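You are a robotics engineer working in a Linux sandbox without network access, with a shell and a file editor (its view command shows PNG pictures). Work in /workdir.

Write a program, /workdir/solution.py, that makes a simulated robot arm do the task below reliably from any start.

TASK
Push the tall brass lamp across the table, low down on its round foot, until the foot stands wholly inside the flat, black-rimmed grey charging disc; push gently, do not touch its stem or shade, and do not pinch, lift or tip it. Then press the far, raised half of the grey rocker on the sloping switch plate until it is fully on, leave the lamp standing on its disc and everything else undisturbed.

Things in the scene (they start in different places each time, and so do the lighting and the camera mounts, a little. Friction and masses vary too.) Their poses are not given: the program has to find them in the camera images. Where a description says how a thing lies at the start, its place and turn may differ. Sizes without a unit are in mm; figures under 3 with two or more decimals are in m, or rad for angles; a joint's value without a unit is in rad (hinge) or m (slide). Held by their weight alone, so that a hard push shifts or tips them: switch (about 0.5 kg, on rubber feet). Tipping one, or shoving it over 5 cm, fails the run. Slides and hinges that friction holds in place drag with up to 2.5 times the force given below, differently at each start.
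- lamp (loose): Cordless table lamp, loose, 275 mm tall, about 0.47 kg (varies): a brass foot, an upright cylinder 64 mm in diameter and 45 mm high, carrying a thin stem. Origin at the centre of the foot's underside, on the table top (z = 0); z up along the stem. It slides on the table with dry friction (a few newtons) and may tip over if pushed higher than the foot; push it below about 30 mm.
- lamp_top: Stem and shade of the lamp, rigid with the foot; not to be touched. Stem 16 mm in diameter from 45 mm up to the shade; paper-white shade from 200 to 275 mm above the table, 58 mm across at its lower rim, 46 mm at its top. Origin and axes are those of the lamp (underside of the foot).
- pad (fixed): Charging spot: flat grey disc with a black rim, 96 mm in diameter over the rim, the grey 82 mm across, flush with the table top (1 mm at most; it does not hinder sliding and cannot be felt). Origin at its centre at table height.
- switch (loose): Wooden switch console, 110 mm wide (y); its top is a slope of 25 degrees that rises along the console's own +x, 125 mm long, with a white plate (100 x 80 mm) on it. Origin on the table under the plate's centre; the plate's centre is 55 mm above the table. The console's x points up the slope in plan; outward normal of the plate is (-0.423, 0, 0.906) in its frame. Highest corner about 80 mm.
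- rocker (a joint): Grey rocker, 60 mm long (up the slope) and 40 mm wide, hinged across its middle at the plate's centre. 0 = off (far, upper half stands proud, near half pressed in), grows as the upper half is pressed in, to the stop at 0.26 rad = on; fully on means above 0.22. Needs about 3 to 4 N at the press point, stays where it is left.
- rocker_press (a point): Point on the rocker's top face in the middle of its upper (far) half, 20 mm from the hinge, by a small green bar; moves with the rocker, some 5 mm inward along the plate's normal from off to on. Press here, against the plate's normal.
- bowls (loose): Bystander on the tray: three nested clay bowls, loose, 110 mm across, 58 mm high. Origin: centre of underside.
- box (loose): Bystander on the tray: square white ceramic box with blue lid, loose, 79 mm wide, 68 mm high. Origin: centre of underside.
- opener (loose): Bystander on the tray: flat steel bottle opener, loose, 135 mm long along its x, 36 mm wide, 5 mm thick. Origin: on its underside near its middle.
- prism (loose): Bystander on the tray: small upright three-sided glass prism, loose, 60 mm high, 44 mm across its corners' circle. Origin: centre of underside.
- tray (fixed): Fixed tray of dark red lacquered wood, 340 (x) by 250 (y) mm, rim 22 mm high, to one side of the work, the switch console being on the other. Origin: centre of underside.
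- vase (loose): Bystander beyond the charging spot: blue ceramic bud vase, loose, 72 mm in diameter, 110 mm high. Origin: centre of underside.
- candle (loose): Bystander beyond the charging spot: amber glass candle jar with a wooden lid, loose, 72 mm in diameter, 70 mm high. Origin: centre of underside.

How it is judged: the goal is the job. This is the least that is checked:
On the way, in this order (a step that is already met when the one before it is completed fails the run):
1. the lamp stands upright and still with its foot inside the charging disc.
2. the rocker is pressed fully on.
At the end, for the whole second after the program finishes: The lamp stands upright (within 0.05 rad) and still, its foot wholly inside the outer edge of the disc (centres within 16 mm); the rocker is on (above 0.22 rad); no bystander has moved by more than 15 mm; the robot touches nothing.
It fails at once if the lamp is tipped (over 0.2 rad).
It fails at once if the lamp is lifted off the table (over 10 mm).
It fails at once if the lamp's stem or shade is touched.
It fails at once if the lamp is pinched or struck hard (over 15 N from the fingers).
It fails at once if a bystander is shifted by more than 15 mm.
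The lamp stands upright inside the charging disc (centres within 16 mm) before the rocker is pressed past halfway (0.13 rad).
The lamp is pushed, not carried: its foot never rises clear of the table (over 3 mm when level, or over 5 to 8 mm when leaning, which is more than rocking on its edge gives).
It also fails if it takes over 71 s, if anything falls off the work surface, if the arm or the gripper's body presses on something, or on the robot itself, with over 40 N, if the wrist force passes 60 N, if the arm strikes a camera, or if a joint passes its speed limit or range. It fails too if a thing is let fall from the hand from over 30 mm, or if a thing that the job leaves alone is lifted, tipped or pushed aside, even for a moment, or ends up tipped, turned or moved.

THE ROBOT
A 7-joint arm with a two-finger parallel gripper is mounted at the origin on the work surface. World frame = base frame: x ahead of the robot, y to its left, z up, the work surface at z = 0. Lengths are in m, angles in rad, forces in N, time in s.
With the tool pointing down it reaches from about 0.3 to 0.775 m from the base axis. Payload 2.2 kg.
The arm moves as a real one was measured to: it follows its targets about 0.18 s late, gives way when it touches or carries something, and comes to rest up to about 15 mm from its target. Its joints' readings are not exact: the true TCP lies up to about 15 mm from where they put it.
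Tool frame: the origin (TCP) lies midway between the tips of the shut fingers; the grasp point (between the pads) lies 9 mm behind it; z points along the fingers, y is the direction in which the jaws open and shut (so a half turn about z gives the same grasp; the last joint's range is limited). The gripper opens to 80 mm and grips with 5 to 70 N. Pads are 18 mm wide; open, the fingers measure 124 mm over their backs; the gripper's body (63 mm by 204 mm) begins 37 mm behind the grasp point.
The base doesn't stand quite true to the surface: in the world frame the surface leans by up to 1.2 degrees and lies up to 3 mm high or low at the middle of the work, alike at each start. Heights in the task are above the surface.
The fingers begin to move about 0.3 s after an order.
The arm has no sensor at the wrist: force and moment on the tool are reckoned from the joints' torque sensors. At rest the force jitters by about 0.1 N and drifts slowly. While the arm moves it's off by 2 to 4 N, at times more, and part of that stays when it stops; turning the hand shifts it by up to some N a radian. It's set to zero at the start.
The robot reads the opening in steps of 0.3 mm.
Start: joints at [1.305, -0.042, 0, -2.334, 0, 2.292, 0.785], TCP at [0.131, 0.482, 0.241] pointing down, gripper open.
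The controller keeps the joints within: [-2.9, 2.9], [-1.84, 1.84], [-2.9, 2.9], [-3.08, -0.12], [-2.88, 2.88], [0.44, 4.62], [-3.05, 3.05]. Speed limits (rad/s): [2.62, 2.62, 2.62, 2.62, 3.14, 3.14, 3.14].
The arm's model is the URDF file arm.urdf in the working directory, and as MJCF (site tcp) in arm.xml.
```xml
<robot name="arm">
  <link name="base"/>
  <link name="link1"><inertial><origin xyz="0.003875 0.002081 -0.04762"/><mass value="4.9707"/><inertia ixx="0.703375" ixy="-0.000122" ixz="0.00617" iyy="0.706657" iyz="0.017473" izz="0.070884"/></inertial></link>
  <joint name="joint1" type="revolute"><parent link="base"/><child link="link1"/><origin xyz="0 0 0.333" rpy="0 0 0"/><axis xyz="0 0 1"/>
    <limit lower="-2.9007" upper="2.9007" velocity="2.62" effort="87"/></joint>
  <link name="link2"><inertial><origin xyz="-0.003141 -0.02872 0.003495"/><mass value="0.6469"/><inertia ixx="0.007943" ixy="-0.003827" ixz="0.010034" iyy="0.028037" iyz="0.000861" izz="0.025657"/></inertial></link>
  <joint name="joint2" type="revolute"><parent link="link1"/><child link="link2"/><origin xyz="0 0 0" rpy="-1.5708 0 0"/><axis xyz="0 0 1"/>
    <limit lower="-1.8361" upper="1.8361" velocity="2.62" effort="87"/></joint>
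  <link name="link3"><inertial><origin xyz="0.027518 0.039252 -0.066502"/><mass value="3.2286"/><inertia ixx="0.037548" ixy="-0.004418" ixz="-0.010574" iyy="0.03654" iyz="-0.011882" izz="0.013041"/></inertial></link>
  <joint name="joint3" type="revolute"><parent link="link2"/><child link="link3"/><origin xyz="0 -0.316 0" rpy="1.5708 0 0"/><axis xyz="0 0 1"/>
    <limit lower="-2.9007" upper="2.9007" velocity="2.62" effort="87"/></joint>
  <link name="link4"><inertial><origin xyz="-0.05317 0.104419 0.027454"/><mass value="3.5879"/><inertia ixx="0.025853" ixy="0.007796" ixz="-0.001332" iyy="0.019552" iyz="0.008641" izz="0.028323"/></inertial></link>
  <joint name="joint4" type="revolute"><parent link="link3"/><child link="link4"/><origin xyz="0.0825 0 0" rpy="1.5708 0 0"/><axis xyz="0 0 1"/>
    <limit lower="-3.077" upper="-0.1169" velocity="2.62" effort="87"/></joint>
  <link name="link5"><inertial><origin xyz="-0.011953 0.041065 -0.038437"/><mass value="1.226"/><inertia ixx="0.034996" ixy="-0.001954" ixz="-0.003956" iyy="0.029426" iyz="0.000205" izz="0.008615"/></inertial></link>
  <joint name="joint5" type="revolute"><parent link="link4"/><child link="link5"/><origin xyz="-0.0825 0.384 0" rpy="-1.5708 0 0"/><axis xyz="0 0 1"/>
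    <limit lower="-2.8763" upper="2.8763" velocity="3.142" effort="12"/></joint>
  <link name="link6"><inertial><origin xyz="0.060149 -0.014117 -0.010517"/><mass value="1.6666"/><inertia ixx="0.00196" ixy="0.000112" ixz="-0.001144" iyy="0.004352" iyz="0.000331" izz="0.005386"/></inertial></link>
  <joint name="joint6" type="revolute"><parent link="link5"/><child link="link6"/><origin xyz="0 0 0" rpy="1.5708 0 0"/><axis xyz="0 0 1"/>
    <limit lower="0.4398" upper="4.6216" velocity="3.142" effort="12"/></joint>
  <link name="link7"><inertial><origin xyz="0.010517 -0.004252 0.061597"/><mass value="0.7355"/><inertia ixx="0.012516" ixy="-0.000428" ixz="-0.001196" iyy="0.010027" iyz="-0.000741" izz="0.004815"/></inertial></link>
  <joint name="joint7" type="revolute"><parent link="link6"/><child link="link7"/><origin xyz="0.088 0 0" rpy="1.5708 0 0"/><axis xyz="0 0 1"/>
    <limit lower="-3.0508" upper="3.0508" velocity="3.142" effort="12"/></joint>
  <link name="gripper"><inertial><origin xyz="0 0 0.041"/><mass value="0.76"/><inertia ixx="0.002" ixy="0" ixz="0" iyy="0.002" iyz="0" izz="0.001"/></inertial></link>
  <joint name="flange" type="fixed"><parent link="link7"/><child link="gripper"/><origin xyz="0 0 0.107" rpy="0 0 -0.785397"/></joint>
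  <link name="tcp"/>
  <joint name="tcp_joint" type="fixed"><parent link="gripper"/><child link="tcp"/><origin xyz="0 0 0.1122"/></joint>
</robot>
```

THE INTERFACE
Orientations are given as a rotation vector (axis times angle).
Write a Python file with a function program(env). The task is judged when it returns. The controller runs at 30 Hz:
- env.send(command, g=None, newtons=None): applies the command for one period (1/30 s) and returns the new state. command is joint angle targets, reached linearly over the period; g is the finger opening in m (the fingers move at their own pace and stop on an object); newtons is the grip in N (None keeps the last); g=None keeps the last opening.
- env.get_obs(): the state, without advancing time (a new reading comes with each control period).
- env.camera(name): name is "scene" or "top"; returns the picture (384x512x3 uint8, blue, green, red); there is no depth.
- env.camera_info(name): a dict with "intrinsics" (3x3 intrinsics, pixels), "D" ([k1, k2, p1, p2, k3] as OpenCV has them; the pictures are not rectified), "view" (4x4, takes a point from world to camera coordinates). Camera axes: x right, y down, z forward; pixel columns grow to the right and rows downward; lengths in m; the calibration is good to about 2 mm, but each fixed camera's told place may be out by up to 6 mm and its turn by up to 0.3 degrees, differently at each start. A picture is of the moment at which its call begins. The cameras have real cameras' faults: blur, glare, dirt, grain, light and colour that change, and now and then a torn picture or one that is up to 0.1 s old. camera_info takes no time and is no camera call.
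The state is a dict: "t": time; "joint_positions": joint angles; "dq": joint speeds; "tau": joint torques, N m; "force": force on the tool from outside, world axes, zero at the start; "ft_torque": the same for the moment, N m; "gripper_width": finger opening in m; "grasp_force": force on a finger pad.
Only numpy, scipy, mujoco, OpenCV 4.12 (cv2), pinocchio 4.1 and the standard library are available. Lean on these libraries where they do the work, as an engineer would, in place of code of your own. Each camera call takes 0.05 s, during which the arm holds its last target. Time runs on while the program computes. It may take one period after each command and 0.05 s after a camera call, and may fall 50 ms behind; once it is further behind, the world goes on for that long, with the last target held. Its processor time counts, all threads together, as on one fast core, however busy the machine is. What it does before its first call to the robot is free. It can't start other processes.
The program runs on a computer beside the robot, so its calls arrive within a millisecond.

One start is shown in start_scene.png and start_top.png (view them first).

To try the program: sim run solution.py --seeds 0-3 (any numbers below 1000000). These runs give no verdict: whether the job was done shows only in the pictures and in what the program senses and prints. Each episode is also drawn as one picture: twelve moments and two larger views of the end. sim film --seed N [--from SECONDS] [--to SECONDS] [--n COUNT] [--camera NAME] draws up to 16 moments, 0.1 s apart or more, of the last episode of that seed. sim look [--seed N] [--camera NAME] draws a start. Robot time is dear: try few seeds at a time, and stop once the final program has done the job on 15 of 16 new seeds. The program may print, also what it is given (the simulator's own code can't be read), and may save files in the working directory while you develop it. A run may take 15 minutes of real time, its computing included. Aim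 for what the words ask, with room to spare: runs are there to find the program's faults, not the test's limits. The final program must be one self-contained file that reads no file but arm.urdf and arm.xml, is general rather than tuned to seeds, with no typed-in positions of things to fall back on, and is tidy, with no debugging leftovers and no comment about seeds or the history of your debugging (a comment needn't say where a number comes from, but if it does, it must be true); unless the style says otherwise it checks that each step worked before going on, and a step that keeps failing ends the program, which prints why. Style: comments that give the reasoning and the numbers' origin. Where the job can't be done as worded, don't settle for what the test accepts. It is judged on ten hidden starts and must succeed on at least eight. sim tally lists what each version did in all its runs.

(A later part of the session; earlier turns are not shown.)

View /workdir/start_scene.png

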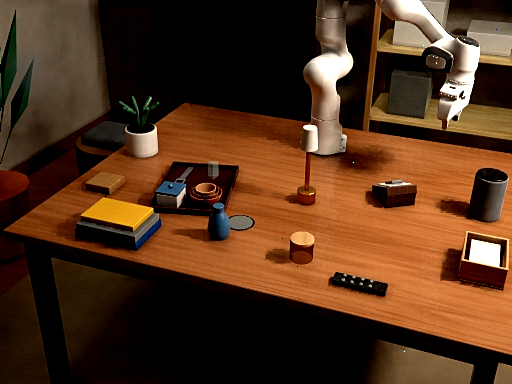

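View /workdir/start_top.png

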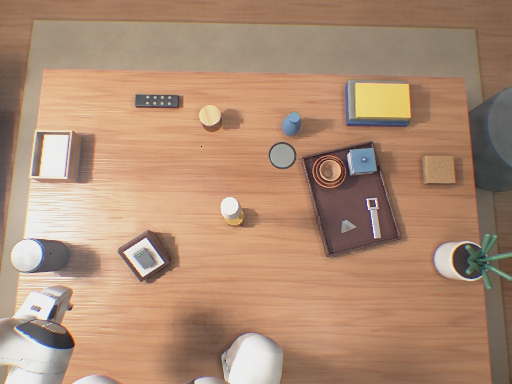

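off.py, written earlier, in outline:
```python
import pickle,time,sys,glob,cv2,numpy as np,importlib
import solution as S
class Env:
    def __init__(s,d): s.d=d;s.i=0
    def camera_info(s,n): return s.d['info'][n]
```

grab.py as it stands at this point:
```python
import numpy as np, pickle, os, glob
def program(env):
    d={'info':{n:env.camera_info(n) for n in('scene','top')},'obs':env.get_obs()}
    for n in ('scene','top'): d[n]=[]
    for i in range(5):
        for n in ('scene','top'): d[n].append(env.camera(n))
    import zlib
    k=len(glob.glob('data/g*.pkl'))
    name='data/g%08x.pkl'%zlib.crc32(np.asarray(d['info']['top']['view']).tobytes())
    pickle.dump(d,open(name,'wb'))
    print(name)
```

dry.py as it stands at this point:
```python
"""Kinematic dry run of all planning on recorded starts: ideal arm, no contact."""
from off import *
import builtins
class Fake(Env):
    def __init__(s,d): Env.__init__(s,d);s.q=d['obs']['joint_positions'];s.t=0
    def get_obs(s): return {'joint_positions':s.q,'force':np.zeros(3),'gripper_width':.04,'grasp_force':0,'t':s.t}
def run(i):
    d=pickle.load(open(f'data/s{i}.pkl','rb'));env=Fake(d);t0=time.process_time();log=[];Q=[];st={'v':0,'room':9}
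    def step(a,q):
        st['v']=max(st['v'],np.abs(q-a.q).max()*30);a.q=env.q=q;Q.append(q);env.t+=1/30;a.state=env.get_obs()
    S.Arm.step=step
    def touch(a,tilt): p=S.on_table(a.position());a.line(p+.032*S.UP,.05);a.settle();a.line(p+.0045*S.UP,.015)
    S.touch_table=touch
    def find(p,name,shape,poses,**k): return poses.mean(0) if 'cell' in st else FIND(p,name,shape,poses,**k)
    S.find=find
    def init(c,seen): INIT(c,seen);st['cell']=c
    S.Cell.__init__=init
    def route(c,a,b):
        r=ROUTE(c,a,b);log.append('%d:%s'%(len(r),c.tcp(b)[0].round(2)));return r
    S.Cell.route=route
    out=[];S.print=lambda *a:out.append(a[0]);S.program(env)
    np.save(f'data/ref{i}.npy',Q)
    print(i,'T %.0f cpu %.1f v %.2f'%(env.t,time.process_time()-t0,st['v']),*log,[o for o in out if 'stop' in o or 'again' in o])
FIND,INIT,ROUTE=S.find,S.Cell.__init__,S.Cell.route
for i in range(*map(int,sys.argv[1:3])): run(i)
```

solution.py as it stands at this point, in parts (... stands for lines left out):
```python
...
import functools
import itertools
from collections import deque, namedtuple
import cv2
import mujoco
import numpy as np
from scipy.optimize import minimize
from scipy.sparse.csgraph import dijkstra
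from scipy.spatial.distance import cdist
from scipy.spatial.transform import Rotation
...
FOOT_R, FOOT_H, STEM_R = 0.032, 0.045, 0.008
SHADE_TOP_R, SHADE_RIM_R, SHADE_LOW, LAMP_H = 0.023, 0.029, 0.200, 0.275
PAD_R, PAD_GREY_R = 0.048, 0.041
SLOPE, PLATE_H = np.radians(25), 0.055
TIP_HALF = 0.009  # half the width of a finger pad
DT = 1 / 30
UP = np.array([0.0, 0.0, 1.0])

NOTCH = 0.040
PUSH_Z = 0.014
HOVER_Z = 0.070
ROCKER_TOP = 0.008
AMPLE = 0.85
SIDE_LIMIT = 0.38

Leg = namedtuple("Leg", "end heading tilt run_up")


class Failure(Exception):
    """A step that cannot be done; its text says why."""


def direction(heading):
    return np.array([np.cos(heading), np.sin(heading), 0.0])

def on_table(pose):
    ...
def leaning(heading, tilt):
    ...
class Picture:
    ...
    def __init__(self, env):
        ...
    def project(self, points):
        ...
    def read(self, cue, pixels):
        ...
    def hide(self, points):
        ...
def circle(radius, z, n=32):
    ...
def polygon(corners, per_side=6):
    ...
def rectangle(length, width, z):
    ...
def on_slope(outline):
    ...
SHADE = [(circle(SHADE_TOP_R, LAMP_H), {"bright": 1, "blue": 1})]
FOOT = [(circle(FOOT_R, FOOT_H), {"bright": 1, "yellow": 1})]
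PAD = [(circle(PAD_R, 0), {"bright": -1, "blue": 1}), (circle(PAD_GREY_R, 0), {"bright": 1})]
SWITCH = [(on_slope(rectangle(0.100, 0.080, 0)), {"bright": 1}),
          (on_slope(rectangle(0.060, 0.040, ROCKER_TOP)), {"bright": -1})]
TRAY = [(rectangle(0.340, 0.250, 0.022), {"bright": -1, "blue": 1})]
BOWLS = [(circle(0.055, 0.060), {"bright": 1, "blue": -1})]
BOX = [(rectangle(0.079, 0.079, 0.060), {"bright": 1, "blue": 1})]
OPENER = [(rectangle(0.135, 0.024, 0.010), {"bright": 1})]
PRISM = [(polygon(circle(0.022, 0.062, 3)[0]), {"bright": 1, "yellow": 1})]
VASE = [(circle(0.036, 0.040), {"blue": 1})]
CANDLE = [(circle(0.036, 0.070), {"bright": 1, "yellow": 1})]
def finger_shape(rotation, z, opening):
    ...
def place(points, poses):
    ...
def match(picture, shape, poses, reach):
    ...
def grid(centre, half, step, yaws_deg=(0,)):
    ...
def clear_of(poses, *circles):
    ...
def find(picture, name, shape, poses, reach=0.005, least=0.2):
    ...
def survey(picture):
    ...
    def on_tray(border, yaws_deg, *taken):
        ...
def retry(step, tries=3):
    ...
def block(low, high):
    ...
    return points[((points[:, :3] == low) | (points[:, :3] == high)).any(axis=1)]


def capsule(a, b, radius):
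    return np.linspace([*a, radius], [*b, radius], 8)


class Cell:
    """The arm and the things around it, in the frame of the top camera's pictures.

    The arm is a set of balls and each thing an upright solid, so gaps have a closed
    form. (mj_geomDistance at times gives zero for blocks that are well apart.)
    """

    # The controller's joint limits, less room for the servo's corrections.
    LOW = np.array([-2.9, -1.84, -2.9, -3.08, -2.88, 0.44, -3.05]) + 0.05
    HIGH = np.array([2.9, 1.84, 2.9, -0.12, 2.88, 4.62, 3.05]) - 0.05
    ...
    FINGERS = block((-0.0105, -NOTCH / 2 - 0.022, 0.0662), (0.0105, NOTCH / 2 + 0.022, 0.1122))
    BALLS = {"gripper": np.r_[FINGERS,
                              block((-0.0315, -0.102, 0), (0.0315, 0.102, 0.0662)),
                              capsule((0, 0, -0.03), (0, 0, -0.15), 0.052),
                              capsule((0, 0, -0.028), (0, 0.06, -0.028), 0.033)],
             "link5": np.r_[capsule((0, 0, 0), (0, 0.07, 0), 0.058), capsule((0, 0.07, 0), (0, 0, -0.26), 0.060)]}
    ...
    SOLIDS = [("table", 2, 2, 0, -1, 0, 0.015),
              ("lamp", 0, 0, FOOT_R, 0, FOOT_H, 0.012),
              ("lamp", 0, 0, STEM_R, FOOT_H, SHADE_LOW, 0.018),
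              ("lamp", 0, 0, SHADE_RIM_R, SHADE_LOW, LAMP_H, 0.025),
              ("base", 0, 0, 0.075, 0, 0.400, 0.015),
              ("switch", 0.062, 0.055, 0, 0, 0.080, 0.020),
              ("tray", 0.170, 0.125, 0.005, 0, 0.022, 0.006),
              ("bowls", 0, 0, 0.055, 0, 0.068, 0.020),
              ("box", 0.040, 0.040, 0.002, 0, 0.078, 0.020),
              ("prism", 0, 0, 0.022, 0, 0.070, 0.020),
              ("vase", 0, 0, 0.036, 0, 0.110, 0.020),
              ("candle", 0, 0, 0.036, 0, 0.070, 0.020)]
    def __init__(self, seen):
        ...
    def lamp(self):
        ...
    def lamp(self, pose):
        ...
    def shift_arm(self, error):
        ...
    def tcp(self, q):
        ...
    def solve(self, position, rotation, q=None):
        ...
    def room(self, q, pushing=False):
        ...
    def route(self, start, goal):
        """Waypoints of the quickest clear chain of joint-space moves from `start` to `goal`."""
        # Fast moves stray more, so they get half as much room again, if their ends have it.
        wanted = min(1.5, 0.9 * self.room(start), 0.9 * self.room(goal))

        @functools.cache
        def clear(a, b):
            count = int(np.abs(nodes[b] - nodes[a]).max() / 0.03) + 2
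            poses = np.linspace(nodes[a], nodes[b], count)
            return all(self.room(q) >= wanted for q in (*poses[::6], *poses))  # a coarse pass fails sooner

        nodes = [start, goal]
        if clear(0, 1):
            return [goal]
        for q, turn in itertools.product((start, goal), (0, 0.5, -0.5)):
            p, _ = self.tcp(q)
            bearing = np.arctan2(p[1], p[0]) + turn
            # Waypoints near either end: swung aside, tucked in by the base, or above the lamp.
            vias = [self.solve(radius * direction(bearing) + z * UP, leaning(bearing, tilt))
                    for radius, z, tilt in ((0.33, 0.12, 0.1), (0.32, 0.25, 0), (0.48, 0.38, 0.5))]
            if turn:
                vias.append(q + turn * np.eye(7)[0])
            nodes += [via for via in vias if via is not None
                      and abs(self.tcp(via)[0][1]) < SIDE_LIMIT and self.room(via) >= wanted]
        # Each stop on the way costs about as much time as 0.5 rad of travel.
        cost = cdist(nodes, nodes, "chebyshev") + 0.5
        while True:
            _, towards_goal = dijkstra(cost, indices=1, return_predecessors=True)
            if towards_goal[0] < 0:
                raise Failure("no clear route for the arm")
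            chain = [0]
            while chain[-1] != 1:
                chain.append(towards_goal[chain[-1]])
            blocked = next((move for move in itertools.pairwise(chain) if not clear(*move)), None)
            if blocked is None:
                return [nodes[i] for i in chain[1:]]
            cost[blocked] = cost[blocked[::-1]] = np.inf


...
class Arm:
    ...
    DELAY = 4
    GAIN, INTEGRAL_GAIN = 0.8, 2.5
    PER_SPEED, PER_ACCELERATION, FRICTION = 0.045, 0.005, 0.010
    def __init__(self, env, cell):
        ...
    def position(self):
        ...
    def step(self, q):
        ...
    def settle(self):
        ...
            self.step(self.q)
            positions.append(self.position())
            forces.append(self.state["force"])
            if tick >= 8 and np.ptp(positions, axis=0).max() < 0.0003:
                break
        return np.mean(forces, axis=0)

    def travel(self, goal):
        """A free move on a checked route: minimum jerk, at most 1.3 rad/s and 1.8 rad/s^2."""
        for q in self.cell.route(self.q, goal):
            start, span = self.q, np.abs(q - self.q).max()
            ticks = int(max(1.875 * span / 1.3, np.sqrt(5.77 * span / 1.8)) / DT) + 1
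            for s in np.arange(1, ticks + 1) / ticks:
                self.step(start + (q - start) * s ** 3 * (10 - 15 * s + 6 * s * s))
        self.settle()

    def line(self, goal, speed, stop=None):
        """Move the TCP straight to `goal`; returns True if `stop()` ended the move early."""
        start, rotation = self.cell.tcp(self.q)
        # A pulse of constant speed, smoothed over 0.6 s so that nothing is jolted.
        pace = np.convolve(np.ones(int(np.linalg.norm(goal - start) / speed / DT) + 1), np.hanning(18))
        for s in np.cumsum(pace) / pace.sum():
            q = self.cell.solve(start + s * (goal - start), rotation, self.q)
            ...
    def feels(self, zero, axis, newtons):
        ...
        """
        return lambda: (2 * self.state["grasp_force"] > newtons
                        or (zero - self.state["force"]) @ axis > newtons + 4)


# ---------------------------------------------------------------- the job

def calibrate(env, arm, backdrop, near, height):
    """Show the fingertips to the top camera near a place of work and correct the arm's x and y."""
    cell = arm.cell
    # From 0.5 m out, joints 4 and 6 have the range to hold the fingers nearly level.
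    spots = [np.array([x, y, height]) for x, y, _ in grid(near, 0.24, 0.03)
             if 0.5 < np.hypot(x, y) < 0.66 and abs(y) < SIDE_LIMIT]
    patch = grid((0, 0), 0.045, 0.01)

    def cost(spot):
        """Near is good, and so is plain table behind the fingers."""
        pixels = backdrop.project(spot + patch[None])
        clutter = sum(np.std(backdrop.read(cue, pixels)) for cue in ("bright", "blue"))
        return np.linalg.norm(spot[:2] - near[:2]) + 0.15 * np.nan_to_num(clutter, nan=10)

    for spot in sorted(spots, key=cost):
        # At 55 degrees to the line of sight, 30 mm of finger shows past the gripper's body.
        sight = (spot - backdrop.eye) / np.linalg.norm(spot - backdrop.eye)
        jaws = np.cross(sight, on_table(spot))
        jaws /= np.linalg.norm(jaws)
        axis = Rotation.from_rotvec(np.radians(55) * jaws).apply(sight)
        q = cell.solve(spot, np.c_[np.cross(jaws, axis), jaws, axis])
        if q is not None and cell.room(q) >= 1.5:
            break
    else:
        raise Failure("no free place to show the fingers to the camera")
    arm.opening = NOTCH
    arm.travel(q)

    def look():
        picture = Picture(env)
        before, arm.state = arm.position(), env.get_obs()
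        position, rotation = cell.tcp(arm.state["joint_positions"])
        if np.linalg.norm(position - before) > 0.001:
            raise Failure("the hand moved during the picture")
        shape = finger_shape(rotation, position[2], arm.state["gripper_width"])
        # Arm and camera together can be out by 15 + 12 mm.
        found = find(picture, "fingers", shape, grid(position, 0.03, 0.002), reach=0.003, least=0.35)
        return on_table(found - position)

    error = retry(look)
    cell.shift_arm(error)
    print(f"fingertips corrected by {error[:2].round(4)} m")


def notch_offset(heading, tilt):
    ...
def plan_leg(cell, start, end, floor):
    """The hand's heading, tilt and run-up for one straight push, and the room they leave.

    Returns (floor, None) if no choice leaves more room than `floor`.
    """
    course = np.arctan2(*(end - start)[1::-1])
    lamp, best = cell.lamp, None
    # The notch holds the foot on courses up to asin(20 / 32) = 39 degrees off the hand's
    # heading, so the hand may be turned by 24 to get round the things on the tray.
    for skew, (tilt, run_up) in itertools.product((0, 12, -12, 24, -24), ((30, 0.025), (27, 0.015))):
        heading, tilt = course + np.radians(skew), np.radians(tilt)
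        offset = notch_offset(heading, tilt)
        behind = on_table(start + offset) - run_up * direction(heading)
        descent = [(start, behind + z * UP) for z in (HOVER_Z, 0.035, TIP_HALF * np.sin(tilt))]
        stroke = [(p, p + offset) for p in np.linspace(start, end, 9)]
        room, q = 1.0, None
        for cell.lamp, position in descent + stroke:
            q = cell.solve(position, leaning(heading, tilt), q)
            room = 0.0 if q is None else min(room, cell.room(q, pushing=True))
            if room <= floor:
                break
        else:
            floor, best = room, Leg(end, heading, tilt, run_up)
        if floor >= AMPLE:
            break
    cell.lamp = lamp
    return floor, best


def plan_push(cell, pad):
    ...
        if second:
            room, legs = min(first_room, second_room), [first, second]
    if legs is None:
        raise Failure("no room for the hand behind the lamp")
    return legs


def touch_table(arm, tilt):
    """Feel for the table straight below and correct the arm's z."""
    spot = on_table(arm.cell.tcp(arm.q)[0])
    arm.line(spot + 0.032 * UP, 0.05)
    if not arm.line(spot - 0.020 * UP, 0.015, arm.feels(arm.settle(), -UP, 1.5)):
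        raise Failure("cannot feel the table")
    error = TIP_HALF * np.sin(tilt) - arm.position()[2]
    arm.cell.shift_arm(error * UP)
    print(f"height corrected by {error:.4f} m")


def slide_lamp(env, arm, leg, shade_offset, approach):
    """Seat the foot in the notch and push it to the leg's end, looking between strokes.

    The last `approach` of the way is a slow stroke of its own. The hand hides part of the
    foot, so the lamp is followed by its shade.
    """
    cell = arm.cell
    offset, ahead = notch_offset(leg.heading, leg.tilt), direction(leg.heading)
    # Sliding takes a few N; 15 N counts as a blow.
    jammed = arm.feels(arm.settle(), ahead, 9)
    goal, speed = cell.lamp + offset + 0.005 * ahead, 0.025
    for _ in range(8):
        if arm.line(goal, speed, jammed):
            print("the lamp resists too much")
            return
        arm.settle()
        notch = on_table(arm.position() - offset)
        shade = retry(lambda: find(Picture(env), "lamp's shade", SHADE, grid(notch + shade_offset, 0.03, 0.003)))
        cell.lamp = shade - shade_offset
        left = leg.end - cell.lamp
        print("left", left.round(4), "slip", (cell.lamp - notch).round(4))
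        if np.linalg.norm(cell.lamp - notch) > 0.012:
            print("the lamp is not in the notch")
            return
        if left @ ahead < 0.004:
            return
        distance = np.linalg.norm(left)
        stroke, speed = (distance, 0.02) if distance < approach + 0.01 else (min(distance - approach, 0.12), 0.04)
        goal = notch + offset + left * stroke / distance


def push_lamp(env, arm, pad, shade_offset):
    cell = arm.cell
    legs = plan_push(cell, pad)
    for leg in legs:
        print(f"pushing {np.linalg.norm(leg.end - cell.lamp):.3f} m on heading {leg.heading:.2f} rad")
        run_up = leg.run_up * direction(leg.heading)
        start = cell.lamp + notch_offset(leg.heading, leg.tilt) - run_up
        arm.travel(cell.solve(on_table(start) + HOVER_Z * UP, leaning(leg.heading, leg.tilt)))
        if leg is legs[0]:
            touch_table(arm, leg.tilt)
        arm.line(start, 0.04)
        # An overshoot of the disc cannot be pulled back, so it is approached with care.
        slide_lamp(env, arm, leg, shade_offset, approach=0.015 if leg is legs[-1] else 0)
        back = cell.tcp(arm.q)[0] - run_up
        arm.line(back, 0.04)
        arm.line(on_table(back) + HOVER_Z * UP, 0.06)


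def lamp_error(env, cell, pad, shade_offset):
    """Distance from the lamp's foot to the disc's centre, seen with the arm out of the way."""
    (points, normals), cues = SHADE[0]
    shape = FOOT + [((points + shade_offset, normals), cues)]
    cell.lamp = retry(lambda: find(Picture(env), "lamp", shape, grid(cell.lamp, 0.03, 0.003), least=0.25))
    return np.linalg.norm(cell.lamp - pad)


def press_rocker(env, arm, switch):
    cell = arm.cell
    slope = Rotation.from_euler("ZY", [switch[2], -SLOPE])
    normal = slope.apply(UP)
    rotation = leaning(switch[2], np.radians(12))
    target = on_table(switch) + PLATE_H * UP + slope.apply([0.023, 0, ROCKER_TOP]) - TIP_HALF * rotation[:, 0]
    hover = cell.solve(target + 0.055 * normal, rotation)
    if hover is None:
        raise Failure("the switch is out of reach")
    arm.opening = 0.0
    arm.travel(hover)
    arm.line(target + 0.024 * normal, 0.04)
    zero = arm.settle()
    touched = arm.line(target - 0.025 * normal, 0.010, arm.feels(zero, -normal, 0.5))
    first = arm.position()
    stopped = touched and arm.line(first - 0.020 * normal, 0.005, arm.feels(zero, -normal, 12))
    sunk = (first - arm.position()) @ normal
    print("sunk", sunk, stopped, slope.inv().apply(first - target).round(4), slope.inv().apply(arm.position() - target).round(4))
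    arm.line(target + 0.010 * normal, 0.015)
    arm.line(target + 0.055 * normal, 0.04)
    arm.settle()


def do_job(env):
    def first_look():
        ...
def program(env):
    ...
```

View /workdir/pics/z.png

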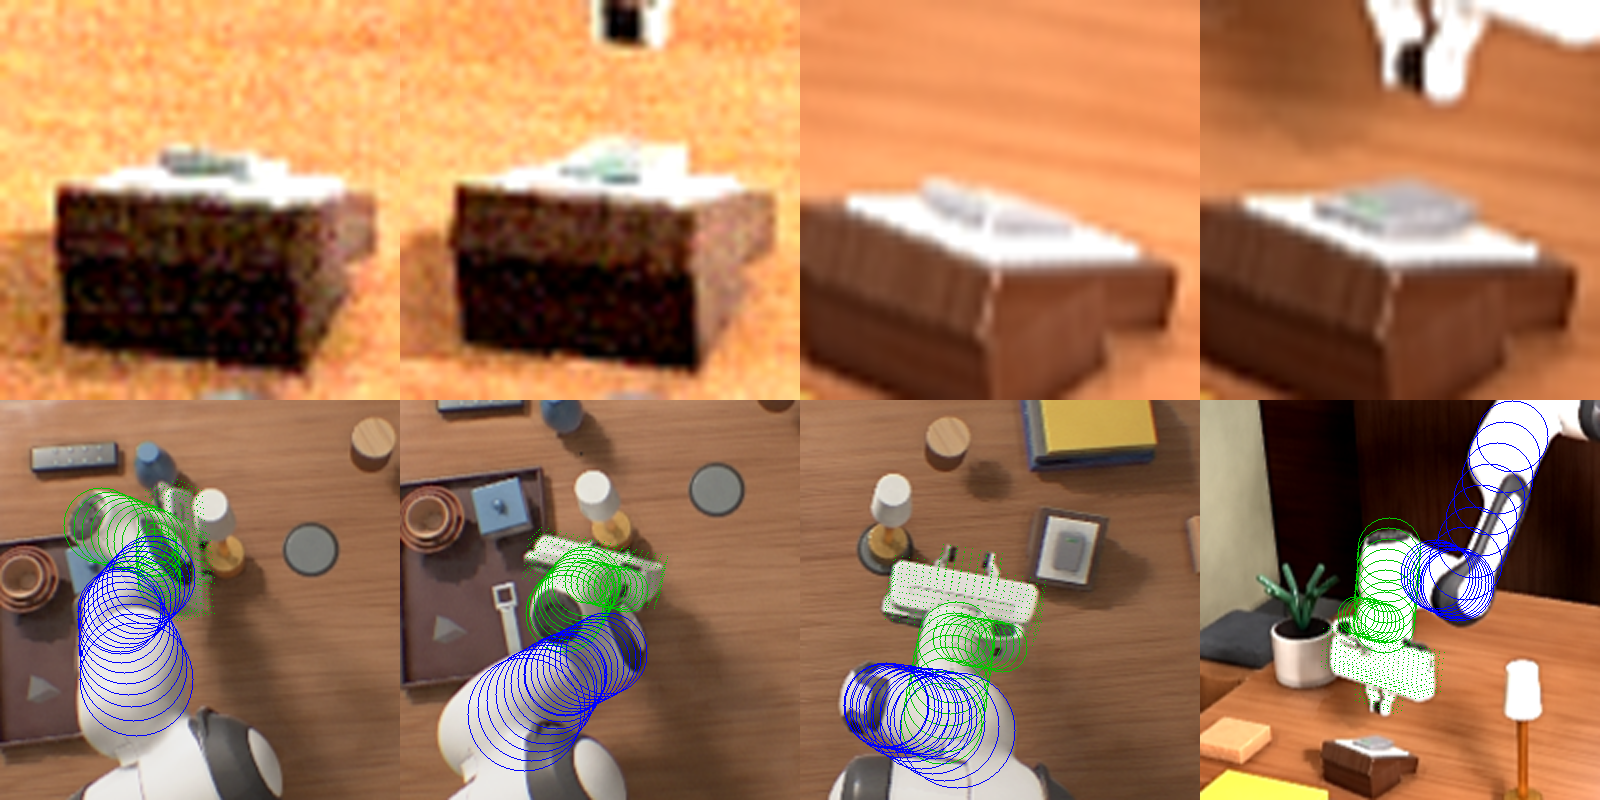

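```bash
cd /workdir; python3 - <<'E'
s=open('solution.py').read()
a=s.index('NOTCH = 0.040'); b=s.index('class Failure')
s=s[:a]+'''# The rocker's face above the plate's centre; not given, so estimated from pictures and touch.
ROCKER_TOP = 0.011

# Finger opening for pushing: the pads meet the foot 39 degrees to either side,
# wide enough to steer it and too flat to wedge it.
NOTCH = 0.040
# TCP height for pushing: the leaning tips touch the foot at 18 mm, well under the
# 30 mm at which it may tip, and clear the table by 9 mm.
PUSH_Z = 0.014
HOVER_Z = 0.070  # free moves end here, with the tips 20 mm higher than the foot
CENTRED = 0.010  # the foot is wholly inside the disc up to 16 mm off centre
AMPLE = 0.85  # share of the wanted gaps at which the search for a better push ends
SIDE_LIMIT = 0.38  # freely chosen poses keep within this y, away from clutter at the table's ends

# One straight push: where it ends, how the hand is held, and how far behind the foot it starts.
Leg = namedtuple("Leg", "end heading tilt run_up")


'''+s[b:]

a=s.index('        for q, turn in itertools.product((start, goal)'); b=s.index('        while True:\n            _, towards')
s=s[:a]+'''        vias = []
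        for q in (start, (start + goal) / 2, goal):
            # The direct move bent back or upwards...
            p, r = self.tcp(q)
            bearing = np.arctan2(p[1], p[0])
            back = -direction(np.arctan2(r[1, 0], r[0, 0]))
            vias += [self.solve(p + shift, r, q) for shift in (0.07 * back + 0.04 * UP, 0.10 * UP)]
            # ...or swung aside, tucked in by the base, or taken over the lamp.
            vias += [q + turn * np.eye(7)[0] for turn in (0.5, -0.5)]
            vias += [self.solve(radius * direction(bearing + turn) + z * UP, leaning(bearing + turn, tilt))
                     for radius, z, tilt in ((0.33, 0.12, 0.1), (0.32, 0.25, 0), (0.48, 0.38, 0.5))
                     for turn in (0, 0.5, -0.5)]
        nodes += [q for q in vias if q is not None and abs(self.tcp(q)[0][1]) < SIDE_LIMIT and self.room(q) >= wanted]
        cost = move_time(cdist(nodes, nodes, "chebyshev"))
        # Checking a move is the slow part, so only those on the quickest chain are checked.
'''+s[b:]
s=s.replace('''class Cell:
''','''def move_time(span):
    """Duration of a minimum-jerk joint move at 1.3 rad/s (half the limit) and 1.8 rad/s^2 at most."""
    return np.maximum(1.875 * span / 1.3, np.sqrt(5.77 * span / 1.8))


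class Cell:
''')
a=s.index('    def travel'); b=s.index('    def line')
s=s[:a]+'''    def travel(self, goal):
        """A free move on a checked route, then settle()."""
        if goal is None:
            raise Failure("the place is out of the arm's reach")
        for q in self.cell.route(self.q, goal):
            start, ticks = self.q, int(move_time(np.abs(q - self.q).max()) / DT) + 1
            for s in np.arange(1, ticks + 1) / ticks:
                self.step(start + (q - start) * s ** 3 * (10 - 15 * s + 6 * s * s))
        return self.settle()

'''+s[b:]
s=s.replace('''def calibrate(env, arm, backdrop, near, height):
    """Show the fingertips to the top camera near a place of work and correct the arm's x and y."""
''','''def calibrate(env, arm, backdrop, near, height, off_lamp=0.0):
    """Show the fingertips to the top camera, at least `off_lamp` from the lamp, and correct x and y.

    The error was seen to change by some 5 mm across the table, hence `near` the place of work.
    """
''').replace("in grid(near, 0.24, 0.03)\n","in clear_of(grid(near, 0.24, 0.03), (cell.lamp, off_lamp))\n")
s=s.replace('''def touch_table(arm, tilt):''','''def touch_table(arm, tilt, zero):''').replace('''    arm.line(spot + 0.032 * UP, 0.05)
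    if not arm.line(spot - 0.020 * UP, 0.015, arm.feels(arm.settle(), -UP, 1.5)):
        raise Failure("cannot feel the table")
''','''    touch = arm.feels(zero, -UP, 1.5)
    # The height may be out by 15 mm for the arm and 3 mm for the table, either way.
    arm.line(spot + 0.028 * UP, 0.05)
    if not arm.line(spot - 0.020 * UP, 0.015, touch):
        raise Failure("cannot feel the table")
''').replace('''    arm.cell.shift_arm(error * UP)
''','''    if error < -0.018:
        raise Failure("the fingers met something above the table")
    arm.cell.shift_arm(error * UP)
''')
s=s.replace("        arm.travel(cell.solve(on_table(start)","        zero = arm.travel(cell.solve(on_table(start)").replace("touch_table(arm, leg.tilt)","touch_table(arm, leg.tilt, zero)")
s=s.replace('''        print("left", left.round(4), "slip", (cell.lamp - notch).round(4))\n''','')
s=s.replace('''        if arm.line(goal, speed, jammed):
            print("the lamp resists too much")
            return
        arm.settle()
''','''        if arm.line(goal, speed, jammed):
            cell.lamp = arm.position() - offset
            print("the lamp resists too much")
            return
        arm.settle()
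''')
s=s.replace('''def push_lamp(env, arm, pad, shade_offset):
''','''def push_lamp(env, arm, pad, shade_offset):
    """One try at bringing the lamp to the disc; ends with the hand drawn back and raised."""
''')
s=s.replace('''    # The notch holds the foot on courses''','''    # At 27 to 30 degrees of tilt, the gripper's body is about 20 mm from the stem and the
    # wrist further still from the shade; much more would take joint 4 to its limit near the base.
    # The notch holds the foot on courses''')
a=s.index('def press_rocker')
s=s[:a]+'''def press_rocker(arm, switch):
    """Press the rocker's far half to its stop and withdraw; returns how far it gave way."""
    slope = Rotation.from_euler("ZY", [switch[2], -SLOPE])
    normal = slope.apply(UP)
    # The face slopes by 25 +- 7.5 degrees. Leaning less than that, the tips touch with their
    # far edge throughout, so the lever stays long. That edge is aimed 3 mm past the press
    # point: too far out still works, as the flat of the tips then bears on the rocker's end.
    rotation = leaning(switch[2], np.radians(12))
    target = on_table(switch) + PLATE_H * UP + slope.apply([0.023, 0, ROCKER_TOP]) - TIP_HALF * rotation[:, 0]
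    hover = target + 0.050 * normal
    arm.opening = 0.0
    zero = arm.travel(arm.cell.solve(hover, rotation))
    # The table's lean can put the rocker 10 mm higher or lower here than by the lamp.
    arm.line(target + 0.020 * normal, 0.04)
    sunk = 0.0
    if arm.line(target - 0.020 * normal, 0.010, arm.feels(zero, -normal, 0.5)):
        first_touch, free_trim = arm.position(), arm.trim
        # The rocker drags with at most 2.5 x 4 = 10 N, so 12 N means its stop.
        if arm.line(first_touch - 0.020 * normal, 0.005, arm.feels(zero, -normal, 12)):
            sunk = (first_touch - arm.position()) @ normal
        # Shedding what the loop built up while pressing lets the tips lift off without dragging.
        arm.trim = free_trim
    arm.line(hover, 0.04)
    arm.settle()
    return sunk


def do_job(env):
    def first_look():
        picture = Picture(env)
        return picture, survey(picture)

    backdrop, seen = retry(first_look)
    pad, switch = on_table(seen["pad"]), seen["switch"]
    # The table leans a little, so the shade is not seen quite above the foot.
    shade_offset = on_table(seen["shade"] - seen["lamp"])
    cell = Cell(seen)
    arm = Arm(env, cell)

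    def calibrate_by_switch():
        # Far enough from the lamp for the camera to see all of it meanwhile.
        calibrate(env, arm, backdrop, switch, 0.20, off_lamp=0.23)

    calibrate(env, arm, backdrop, cell.lamp, LAMP_H + 0.08)
    for _ in range(3):
        push_lamp(env, arm, pad, shade_offset)
        error = np.linalg.norm(cell.lamp - pad)
        if error < CENTRED:
            calibrate_by_switch()
            error = lamp_error(env, cell, pad, shade_offset)
        print(f"the lamp is {error * 1000:.1f} mm from the disc's centre")
        if error < CENTRED:
            break
    else:
        raise Failure("the lamp will not come to rest inside the disc")

    # The whole stroke of 0.26 rad is 6 mm where the tips bear, and 4.5 mm if they are 6 mm
    # short of their aim. Less than that before the stop means that they missed.
    sunk = press_rocker(arm, switch)
    if sunk < 0.0045:
        print(f"the rocker gave only {sunk * 1000:.1f} mm, trying again")
        calibrate_by_switch()
        sunk += press_rocker(arm, switch)
    if sunk < 0.0045:
        raise Failure("the rocker was not felt to go fully on")
    print(f"done: the rocker gave {sunk * 1000:.1f} mm to its stop")


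def program(env):
    try:
        do_job(env)
    except Failure as why:
        print(f"stopped: {why}")
'''
open('solution.py','w').write(s)
s=open('dry.py').read()
s=s.replace("def touch(a,tilt)","def touch(a,tilt,z)").replace("a.line(p+.032*S.UP,.05);a.settle();","a.line(p+.028*S.UP,.05);").replace("    out=[];","    S.press_rocker=lambda a,sw:PRESS(a,sw)+.006\n    out=[];").replace("FIND,INIT,ROUTE=","PRESS=S.press_rocker\nFIND,INIT,ROUTE=")
open('dry.py','w').write(s)
E
cat > rt.py <<'E'
from off import *
R=[]
for i in range(20):
    pic=S.Picture(Env(pickle.load(open(f'data/s{i}.pkl','rb'))));sw=S.find(pic,'',S.SWITCH,S.grid((0.5, 0), (0.27, 0.55), 0.008, range(-60, 61, 15)),.007)
    p=S.find(pic,'',S.SWITCH[:1],S.grid(sw,.002,.002,np.degrees(sw[2])+np.array([-1,1])))
    R.append([S.match(pic,[(S.on_slope(S.rectangle(.06,.04,h)),{'bright':-1})],p,.003)[0] for h in np.arange(.004,.018,.002)]+list((sw-p)*[1e3,1e3,57]))
print(np.mean(R,0).round(3),np.abs(R).max(0)[-3:])
E
python3 rt.py; sim run grab.py --seeds 20-59 > grab.log; i=20; for f in $(grep -o 'data/.*' grab.log); do mv $f data/s$i.pkl; i=$((i+1)); done
export OMP_NUM_THREADS=1; for k in 0 15 30 45; do python3 dry.py $k $((k+15)) > d$k.log & done; wait; cat d0.log d15.log d30.log d45.log
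```

```text
[ 0.359  0.36   0.355  0.348  0.34   0.331  0.318 -0.03  -1.622  0.251] [1.81660553 3.75503151 2.47313244]
0 T 38 cpu 4.4 v 1.27 2:[ 0.5  -0.03  0.35] 3:[0.42 0.05 0.07] 1:[ 0.55 -0.26  0.2 ] 1:[ 0.44 -0.26  0.12] ['done: the rocker gave 6.0 mm to its stop']
1 T 38 cpu 4.4 v 1.28 2:[0.62 0.02 0.36] 2:[0.53 0.13 0.07] 2:[ 0.51 -0.36  0.2 ] 2:[ 0.5  -0.27  0.12] ['done: the rocker gave 6.0 mm to its stop']
2 T 39 cpu 4.1 v 1.29 1:[ 0.58 -0.04  0.35] 2:[ 0.49 -0.1   0.07] 2:[0.59 0.3  0.2 ] 2:[0.48 0.39 0.12] ['done: the rocker gave 6.0 mm to its stop']
3 T 37 cpu 4.3 v 1.29 1:[0.5  0.08 0.35] 3:[0.39 0.03 0.07] 2:[ 0.57 -0.26  0.2 ] 1:[ 0.47 -0.26  0.12] ['done: the rocker gave 6.0 mm to its stop']
4 T 40 cpu 4.7 v 1.29 1:[0.53 0.07 0.35] 3:[ 0.42 -0.08  0.07] 3:[0.6  0.27 0.2 ] 2:[0.5  0.41 0.12] ['done: the rocker gave 6.0 mm to its stop']
5 T 35 cpu 3.1 v 1.30 1:[0.54 0.14 0.35] 2:[0.54 0.1  0.07] 1:[0.48 0.37 0.2 ] 2:[0.34 0.4  0.12] ['done: the rocker gave 6.0 mm to its stop']
6 T 37 cpu 4.2 v 1.29 1:[0.59 0.19 0.35] 2:[0.51 0.09 0.07] 2:[ 0.43 -0.35  0.2 ] 2:[ 0.51 -0.29  0.12] ['done: the rocker gave 6.0 mm to its stop']
7 T 37 cpu 4.2 v 1.29 2:[ 0.52 -0.03  0.35] 2:[0.47 0.14 0.07] 1:[0.47 0.34 0.2 ] 2:[0.6  0.34 0.12] ['done: the rocker gave 6.0 mm to its stop']
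8 T 41 cpu 4.9 v 1.27 2:[ 0.51 -0.1   0.35] 2:[0.39 0.1  0.07] 2:[ 0.51 -0.36  0.2 ] 1:[ 0.38 -0.36  0.12] ['done: the rocker gave 6.0 mm to its stop']
9 T 34 cpu 4.0 v 1.25 2:[ 0.56 -0.09  0.35] 2:[ 0.58 -0.01  0.07] 1:[ 0.57 -0.31  0.2 ] 2:[ 0.46 -0.34  0.12] ['done: the rocker gave 6.0 mm to its stop']
10 T 35 cpu 3.9 v 1.29 1:[ 0.5  -0.15  0.35] 3:[ 0.44 -0.06  0.07] 1:[ 0.48 -0.35  0.2 ] 1:[ 0.38 -0.29  0.12] ['done: the rocker gave 6.0 mm to its stop']
11 T 33 cpu 3.3 v 1.24 2:[ 0.52 -0.04  0.35] 2:[0.5  0.02 0.07] 1:[ 0.5  -0.32  0.2 ] 1:[ 0.4  -0.29  0.12] ['done: the rocker gave 6.0 mm to its stop']
12 T 54 cpu 6.3 v 1.30 2:[0.63 0.04 0.36] 2:[0.51 0.15 0.07] 2:[0.63 0.14 0.07] 3:[ 0.41 -0.34  0.2 ] 2:[ 0.58 -0.34  0.12] ['done: the rocker gave 6.0 mm to its stop']
13 T 39 cpu 4.7 v 1.30 1:[0.48 0.15 0.35] 3:[0.36 0.08 0.07] 2:[0.5  0.34 0.2 ] 2:[0.37 0.34 0.12] ['done: the rocker gave 6.0 mm to its stop']
14 T 35 cpu 4.1 v 1.28 1:[ 0.51 -0.16  0.35] 2:[ 0.49 -0.1   0.07] 1:[ 0.53 -0.35  0.2 ] 2:[ 0.42 -0.44  0.12] ['done: the rocker gave 6.0 mm to its stop']
15 T 40 cpu 5.3 v 1.29 1:[0.52 0.06 0.35] 3:[ 0.4  -0.06  0.07] 2:[0.59 0.29 0.2 ] 2:[0.49 0.38 0.12] ['done: the rocker gave 6.0 mm to its stop']
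16 T 40 cpu 4.1 v 1.29 2:[0.55 0.02 0.35] 2:[0.45 0.09 0.07] 2:[0.56 0.33 0.2 ] 2:[0.64 0.27 0.12] ['done: the rocker gave 6.0 mm to its stop']
17 T 37 cpu 4.0 v 1.28 1:[ 0.49 -0.11  0.35] 3:[ 0.4  -0.02  0.07] 2:[ 0.59 -0.28  0.2 ] 1:[ 0.48 -0.34  0.12] ['done: the rocker gave 6.0 mm to its stop']
18 T 38 cpu 4.0 v 1.29 1:[0.59 0.14 0.35] 2:[0.47 0.11 0.07] 2:[ 0.55 -0.27  0.2 ] 1:[ 0.44 -0.27  0.12] ['done: the rocker gave 6.0 mm to its stop']
19 T 39 cpu 4.2 v 1.29 1:[0.52 0.14 0.35] 2:[ 0.44 -0.06  0.07] 2:[0.53 0.35 0.2 ] 1:[0.4  0.38 0.12] ['done: the rocker gave 6.0 mm to its stop']
20 T 50 cpu 5.5 v 1.30 1:[0.52 0.05 0.35] 3:[0.4  0.03 0.07] 1:[0.5  0.06 0.07] 2:[0.54 0.36 0.2 ] 2:[0.4  0.45 0.12] ['done: the rocker gave 6.0 mm to its stop']
21 T 37 cpu 3.8 v 1.28 1:[ 0.59 -0.    0.35] 2:[ 0.48 -0.04  0.07] 1:[0.41 0.32 0.2 ] 2:[0.55 0.38 0.12] ['done: the rocker gave 6.0 mm to its stop']
22 T 46 cpu 6.4 v 1.27 2:[ 0.53 -0.02  0.35] 3:[0.47 0.05 0.07] 1:[0.56 0.01 0.07] 1:[ 0.59 -0.27  0.2 ] 2:[ 0.49 -0.42  0.12] ['done: the rocker gave 6.0 mm to its stop']
23 T 36 cpu 4.4 v 1.30 2:[0.63 0.01 0.35] 4:[0.52 0.08 0.07] 1:[ 0.51 -0.18  0.2 ] 2:[ 0.59 -0.36  0.12] ['done: the rocker gave 6.0 mm to its stop']
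24 T 38 cpu 4.0 v 1.28 1:[ 0.53 -0.08  0.35] 2:[ 0.42 -0.11  0.07] 1:[ 0.52 -0.36  0.2 ] 2:[ 0.38 -0.42  0.12] ['done: the rocker gave 6.0 mm to its stop']
25 T 37 cpu 4.2 v 1.29 1:[0.49 0.1  0.35] 3:[0.38 0.03 0.07] 1:[0.53 0.38 0.2 ] 2:[0.54 0.32 0.12] ['done: the rocker gave 6.0 mm to its stop']
26 T 39 cpu 4.1 v 1.29 1:[ 0.49 -0.15  0.35] 2:[ 0.38 -0.12  0.07] 1:[ 0.43 -0.36  0.2 ] 2:[ 0.56 -0.39  0.12] ['done: the rocker gave 6.0 mm to its stop']
27 T 39 cpu 4.1 v 1.29 1:[ 0.52 -0.05  0.35] 3:[0.4  0.02 0.07] 1:[ 0.59 -0.27  0.2 ] 2:[ 0.49 -0.38  0.12] ['done: the rocker gave 6.0 mm to its stop']
28 T 3 cpu 6.5 v 1.29 1:[0.52 0.16 0.35] ['stopped: no room for the hand behind the lamp']
29 T 40 cpu 6.0 v 1.29 1:[0.61 0.01 0.35] 3:[0.51 0.06 0.07] 2:[ 0.54 -0.33  0.2 ] 2:[ 0.4  -0.33  0.12] ['done: the rocker gave 6.0 mm to its stop']
30 T 48 cpu 5.1 v 1.29 1:[ 0.48 -0.15  0.35] 2:[ 0.38 -0.14  0.07] 1:[ 0.41 -0.11  0.07] 1:[ 0.55 -0.35  0.2 ] 1:[ 0.42 -0.41  0.12] ['done: the rocker gave 6.0 mm to its stop']
31 T 33 cpu 3.5 v 1.29 1:[ 0.56 -0.23  0.35] 2:[ 0.58 -0.2   0.07] 1:[ 0.47 -0.34  0.2 ] 1:[ 0.37 -0.31  0.12] ['done: the rocker gave 6.0 mm to its stop']
32 T 39 cpu 4.2 v 1.30 1:[ 0.66 -0.03  0.35] 2:[ 0.54 -0.08  0.07] 2:[0.52 0.35 0.2 ] 1:[0.41 0.32 0.12] ['done: the rocker gave 6.0 mm to its stop']
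33 T 37 cpu 4.1 v 1.29 1:[0.55 0.07 0.35] 3:[0.44 0.07 0.07] 1:[0.55 0.35 0.2 ] 2:[0.42 0.39 0.12] ['done: the rocker gave 6.0 mm to its stop']
34 T 38 cpu 4.3 v 1.29 1:[0.5  0.13 0.35] 3:[0.36 0.07 0.07] 1:[0.49 0.37 0.2 ] 1:[0.35 0.39 0.12] ['done: the rocker gave 6.0 mm to its stop']
35 T 37 cpu 4.6 v 1.29 1:[ 0.49 -0.19  0.35] 3:[ 0.43 -0.1   0.07] 2:[ 0.54 -0.38  0.2 ] 2:[ 0.4  -0.41  0.12] ['done: the rocker gave 6.0 mm to its stop']
36 T 34 cpu 5.0 v 1.30 1:[0.51 0.11 0.35] 3:[ 0.51 -0.01  0.07] 1:[0.39 0.34 0.2 ] 2:[0.53 0.38 0.12] ['done: the rocker gave 6.0 mm to its stop']
37 T 38 cpu 4.8 v 1.29 2:[ 0.55 -0.08  0.35] 2:[0.58 0.09 0.07] 2:[ 0.5  -0.27  0.2 ] 2:[ 0.37 -0.31  0.12] ['done: the rocker gave 6.0 mm to its stop']
38 T 3 cpu 8.9 v 1.30 1:[0.51 0.02 0.35] ['stopped: no room for the hand behind the lamp']
39 T 38 cpu 4.2 v 1.30 1:[0.6  0.17 0.35] 2:[0.49 0.13 0.07] 2:[ 0.54 -0.31  0.2 ] 2:[ 0.43 -0.31  0.12] ['done: the rocker gave 6.0 mm to its stop']
40 T 38 cpu 3.9 v 1.29 1:[ 0.51 -0.02  0.35] 3:[ 0.4  -0.04  0.07] 1:[ 0.47 -0.35  0.2 ] 1:[ 0.34 -0.34  0.12] ['done: the rocker gave 6.0 mm to its stop']
41 T 38 cpu 4.7 v 1.30 2:[0.65 0.   0.36] 2:[0.56 0.11 0.07] 2:[ 0.55 -0.36  0.2 ] 2:[ 0.63 -0.24  0.12] ['done: the rocker gave 6.0 mm to its stop']
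42 T 46 cpu 6.1 v 1.30 1:[ 0.64 -0.04  0.35] 3:[ 0.52 -0.06  0.07] 1:[ 0.57 -0.05  0.07] 1:[ 0.57 -0.32  0.2 ] 2:[ 0.53 -0.26  0.12] ['done: the rocker gave 6.0 mm to its stop']
43 T 3 cpu 6.8 v 1.29 1:[ 0.63 -0.17  0.35] ['stopped: no room for the hand behind the lamp']
44 T 37 cpu 3.9 v 1.30 1:[ 0.54 -0.04  0.35] 3:[ 0.43 -0.    0.07] 1:[ 0.46 -0.36  0.2 ] 2:[ 0.59 -0.36  0.12] ['done: the rocker gave 6.0 mm to its stop']
45 T 3 cpu 4.6 v 1.29 1:[ 0.52 -0.09  0.35] ['stopped: no clear route for the arm']
46 T 39 cpu 4.0 v 1.29 1:[0.56 0.04 0.35] 2:[0.45 0.08 0.07] 2:[ 0.53 -0.33  0.2 ] 2:[ 0.42 -0.33  0.12] ['done: the rocker gave 6.0 mm to its stop']
47 T 41 cpu 4.2 v 1.29 1:[ 0.5  -0.13  0.35] 3:[ 0.39 -0.08  0.07] 2:[0.55 0.34 0.2 ] 2:[0.6  0.28 0.12] ['done: the rocker gave 6.0 mm to its stop']
48 T 39 cpu 4.0 v 1.28 1:[ 0.52 -0.05  0.35] 3:[0.4  0.03 0.07] 2:[0.5  0.35 0.2 ] 2:[0.52 0.27 0.12] ['done: the rocker gave 6.0 mm to its stop']
49 T 37 cpu 4.3 v 1.29 1:[ 0.64 -0.04  0.35] 2:[0.54 0.04 0.07] 2:[ 0.37 -0.36  0.2 ] 2:[ 0.5  -0.36  0.12] ['done: the rocker gave 6.0 mm to its stop']
50 T 39 cpu 4.2 v 1.29 1:[0.57 0.1  0.35] 2:[0.55 0.05 0.07] 2:[ 0.55 -0.34  0.2 ] 2:[ 0.51 -0.29  0.12] ['done: the rocker gave 6.0 mm to its stop']
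51 T 35 cpu 3.6 v 1.30 1:[0.56 0.07 0.35] 2:[0.58 0.02 0.07] 2:[ 0.44 -0.38  0.2 ] 2:[ 0.58 -0.38  0.12] ['done: the rocker gave 6.0 mm to its stop']
52 T 37 cpu 4.6 v 1.30 1:[ 0.53 -0.11  0.35] 2:[ 0.48 -0.06  0.07] 1:[ 0.56 -0.33  0.2 ] 2:[ 0.45 -0.36  0.12] ['done: the rocker gave 6.0 mm to its stop']
53 T 37 cpu 4.3 v 1.28 2:[0.58 0.13 0.35] 2:[0.48 0.13 0.07] 1:[0.4  0.36 0.2 ] 2:[0.54 0.39 0.12] ['done: the rocker gave 6.0 mm to its stop']
54 T 35 cpu 3.6 v 1.28 1:[ 0.59 -0.14  0.35] 2:[ 0.48 -0.11  0.07] 1:[ 0.53 -0.37  0.2 ] 1:[ 0.43 -0.36  0.12] ['done: the rocker gave 6.0 mm to its stop']
55 T 41 cpu 4.3 v 1.29 2:[0.55 0.14 0.35] 2:[0.45 0.21 0.07] 2:[ 0.56 -0.34  0.2 ] 1:[ 0.54 -0.25  0.12] ['done: the rocker gave 6.0 mm to its stop']
56 T 39 cpu 4.9 v 1.30 1:[ 0.59 -0.15  0.35] 4:[ 0.44 -0.09  0.07] 3:[0.57 0.33 0.2 ] 2:[0.44 0.36 0.12] ['done: the rocker gave 6.0 mm to its stop']
57 T 36 cpu 4.4 v 1.29 1:[ 0.57 -0.17  0.35] 3:[ 0.48 -0.09  0.07] 2:[0.48 0.34 0.2 ] 2:[0.44 0.28 0.12] ['done: the rocker gave 6.0 mm to its stop']
58 T 43 cpu 5.7 v 1.30 2:[0.53 0.13 0.35] 2:[0.44 0.17 0.07] 1:[0.36 0.37 0.2 ] 2:[0.5  0.43 0.12] ['done: the rocker gave 6.0 mm to its stop']
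59 T 38 cpu 5.0 v 1.29 1:[0.58 0.16 0.35] 2:[0.48 0.13 0.07] 1:[0.61 0.24 0.2 ] 2:[0.51 0.33 0.12] ['done: the rocker gave 6.0 mm to its stop']
```

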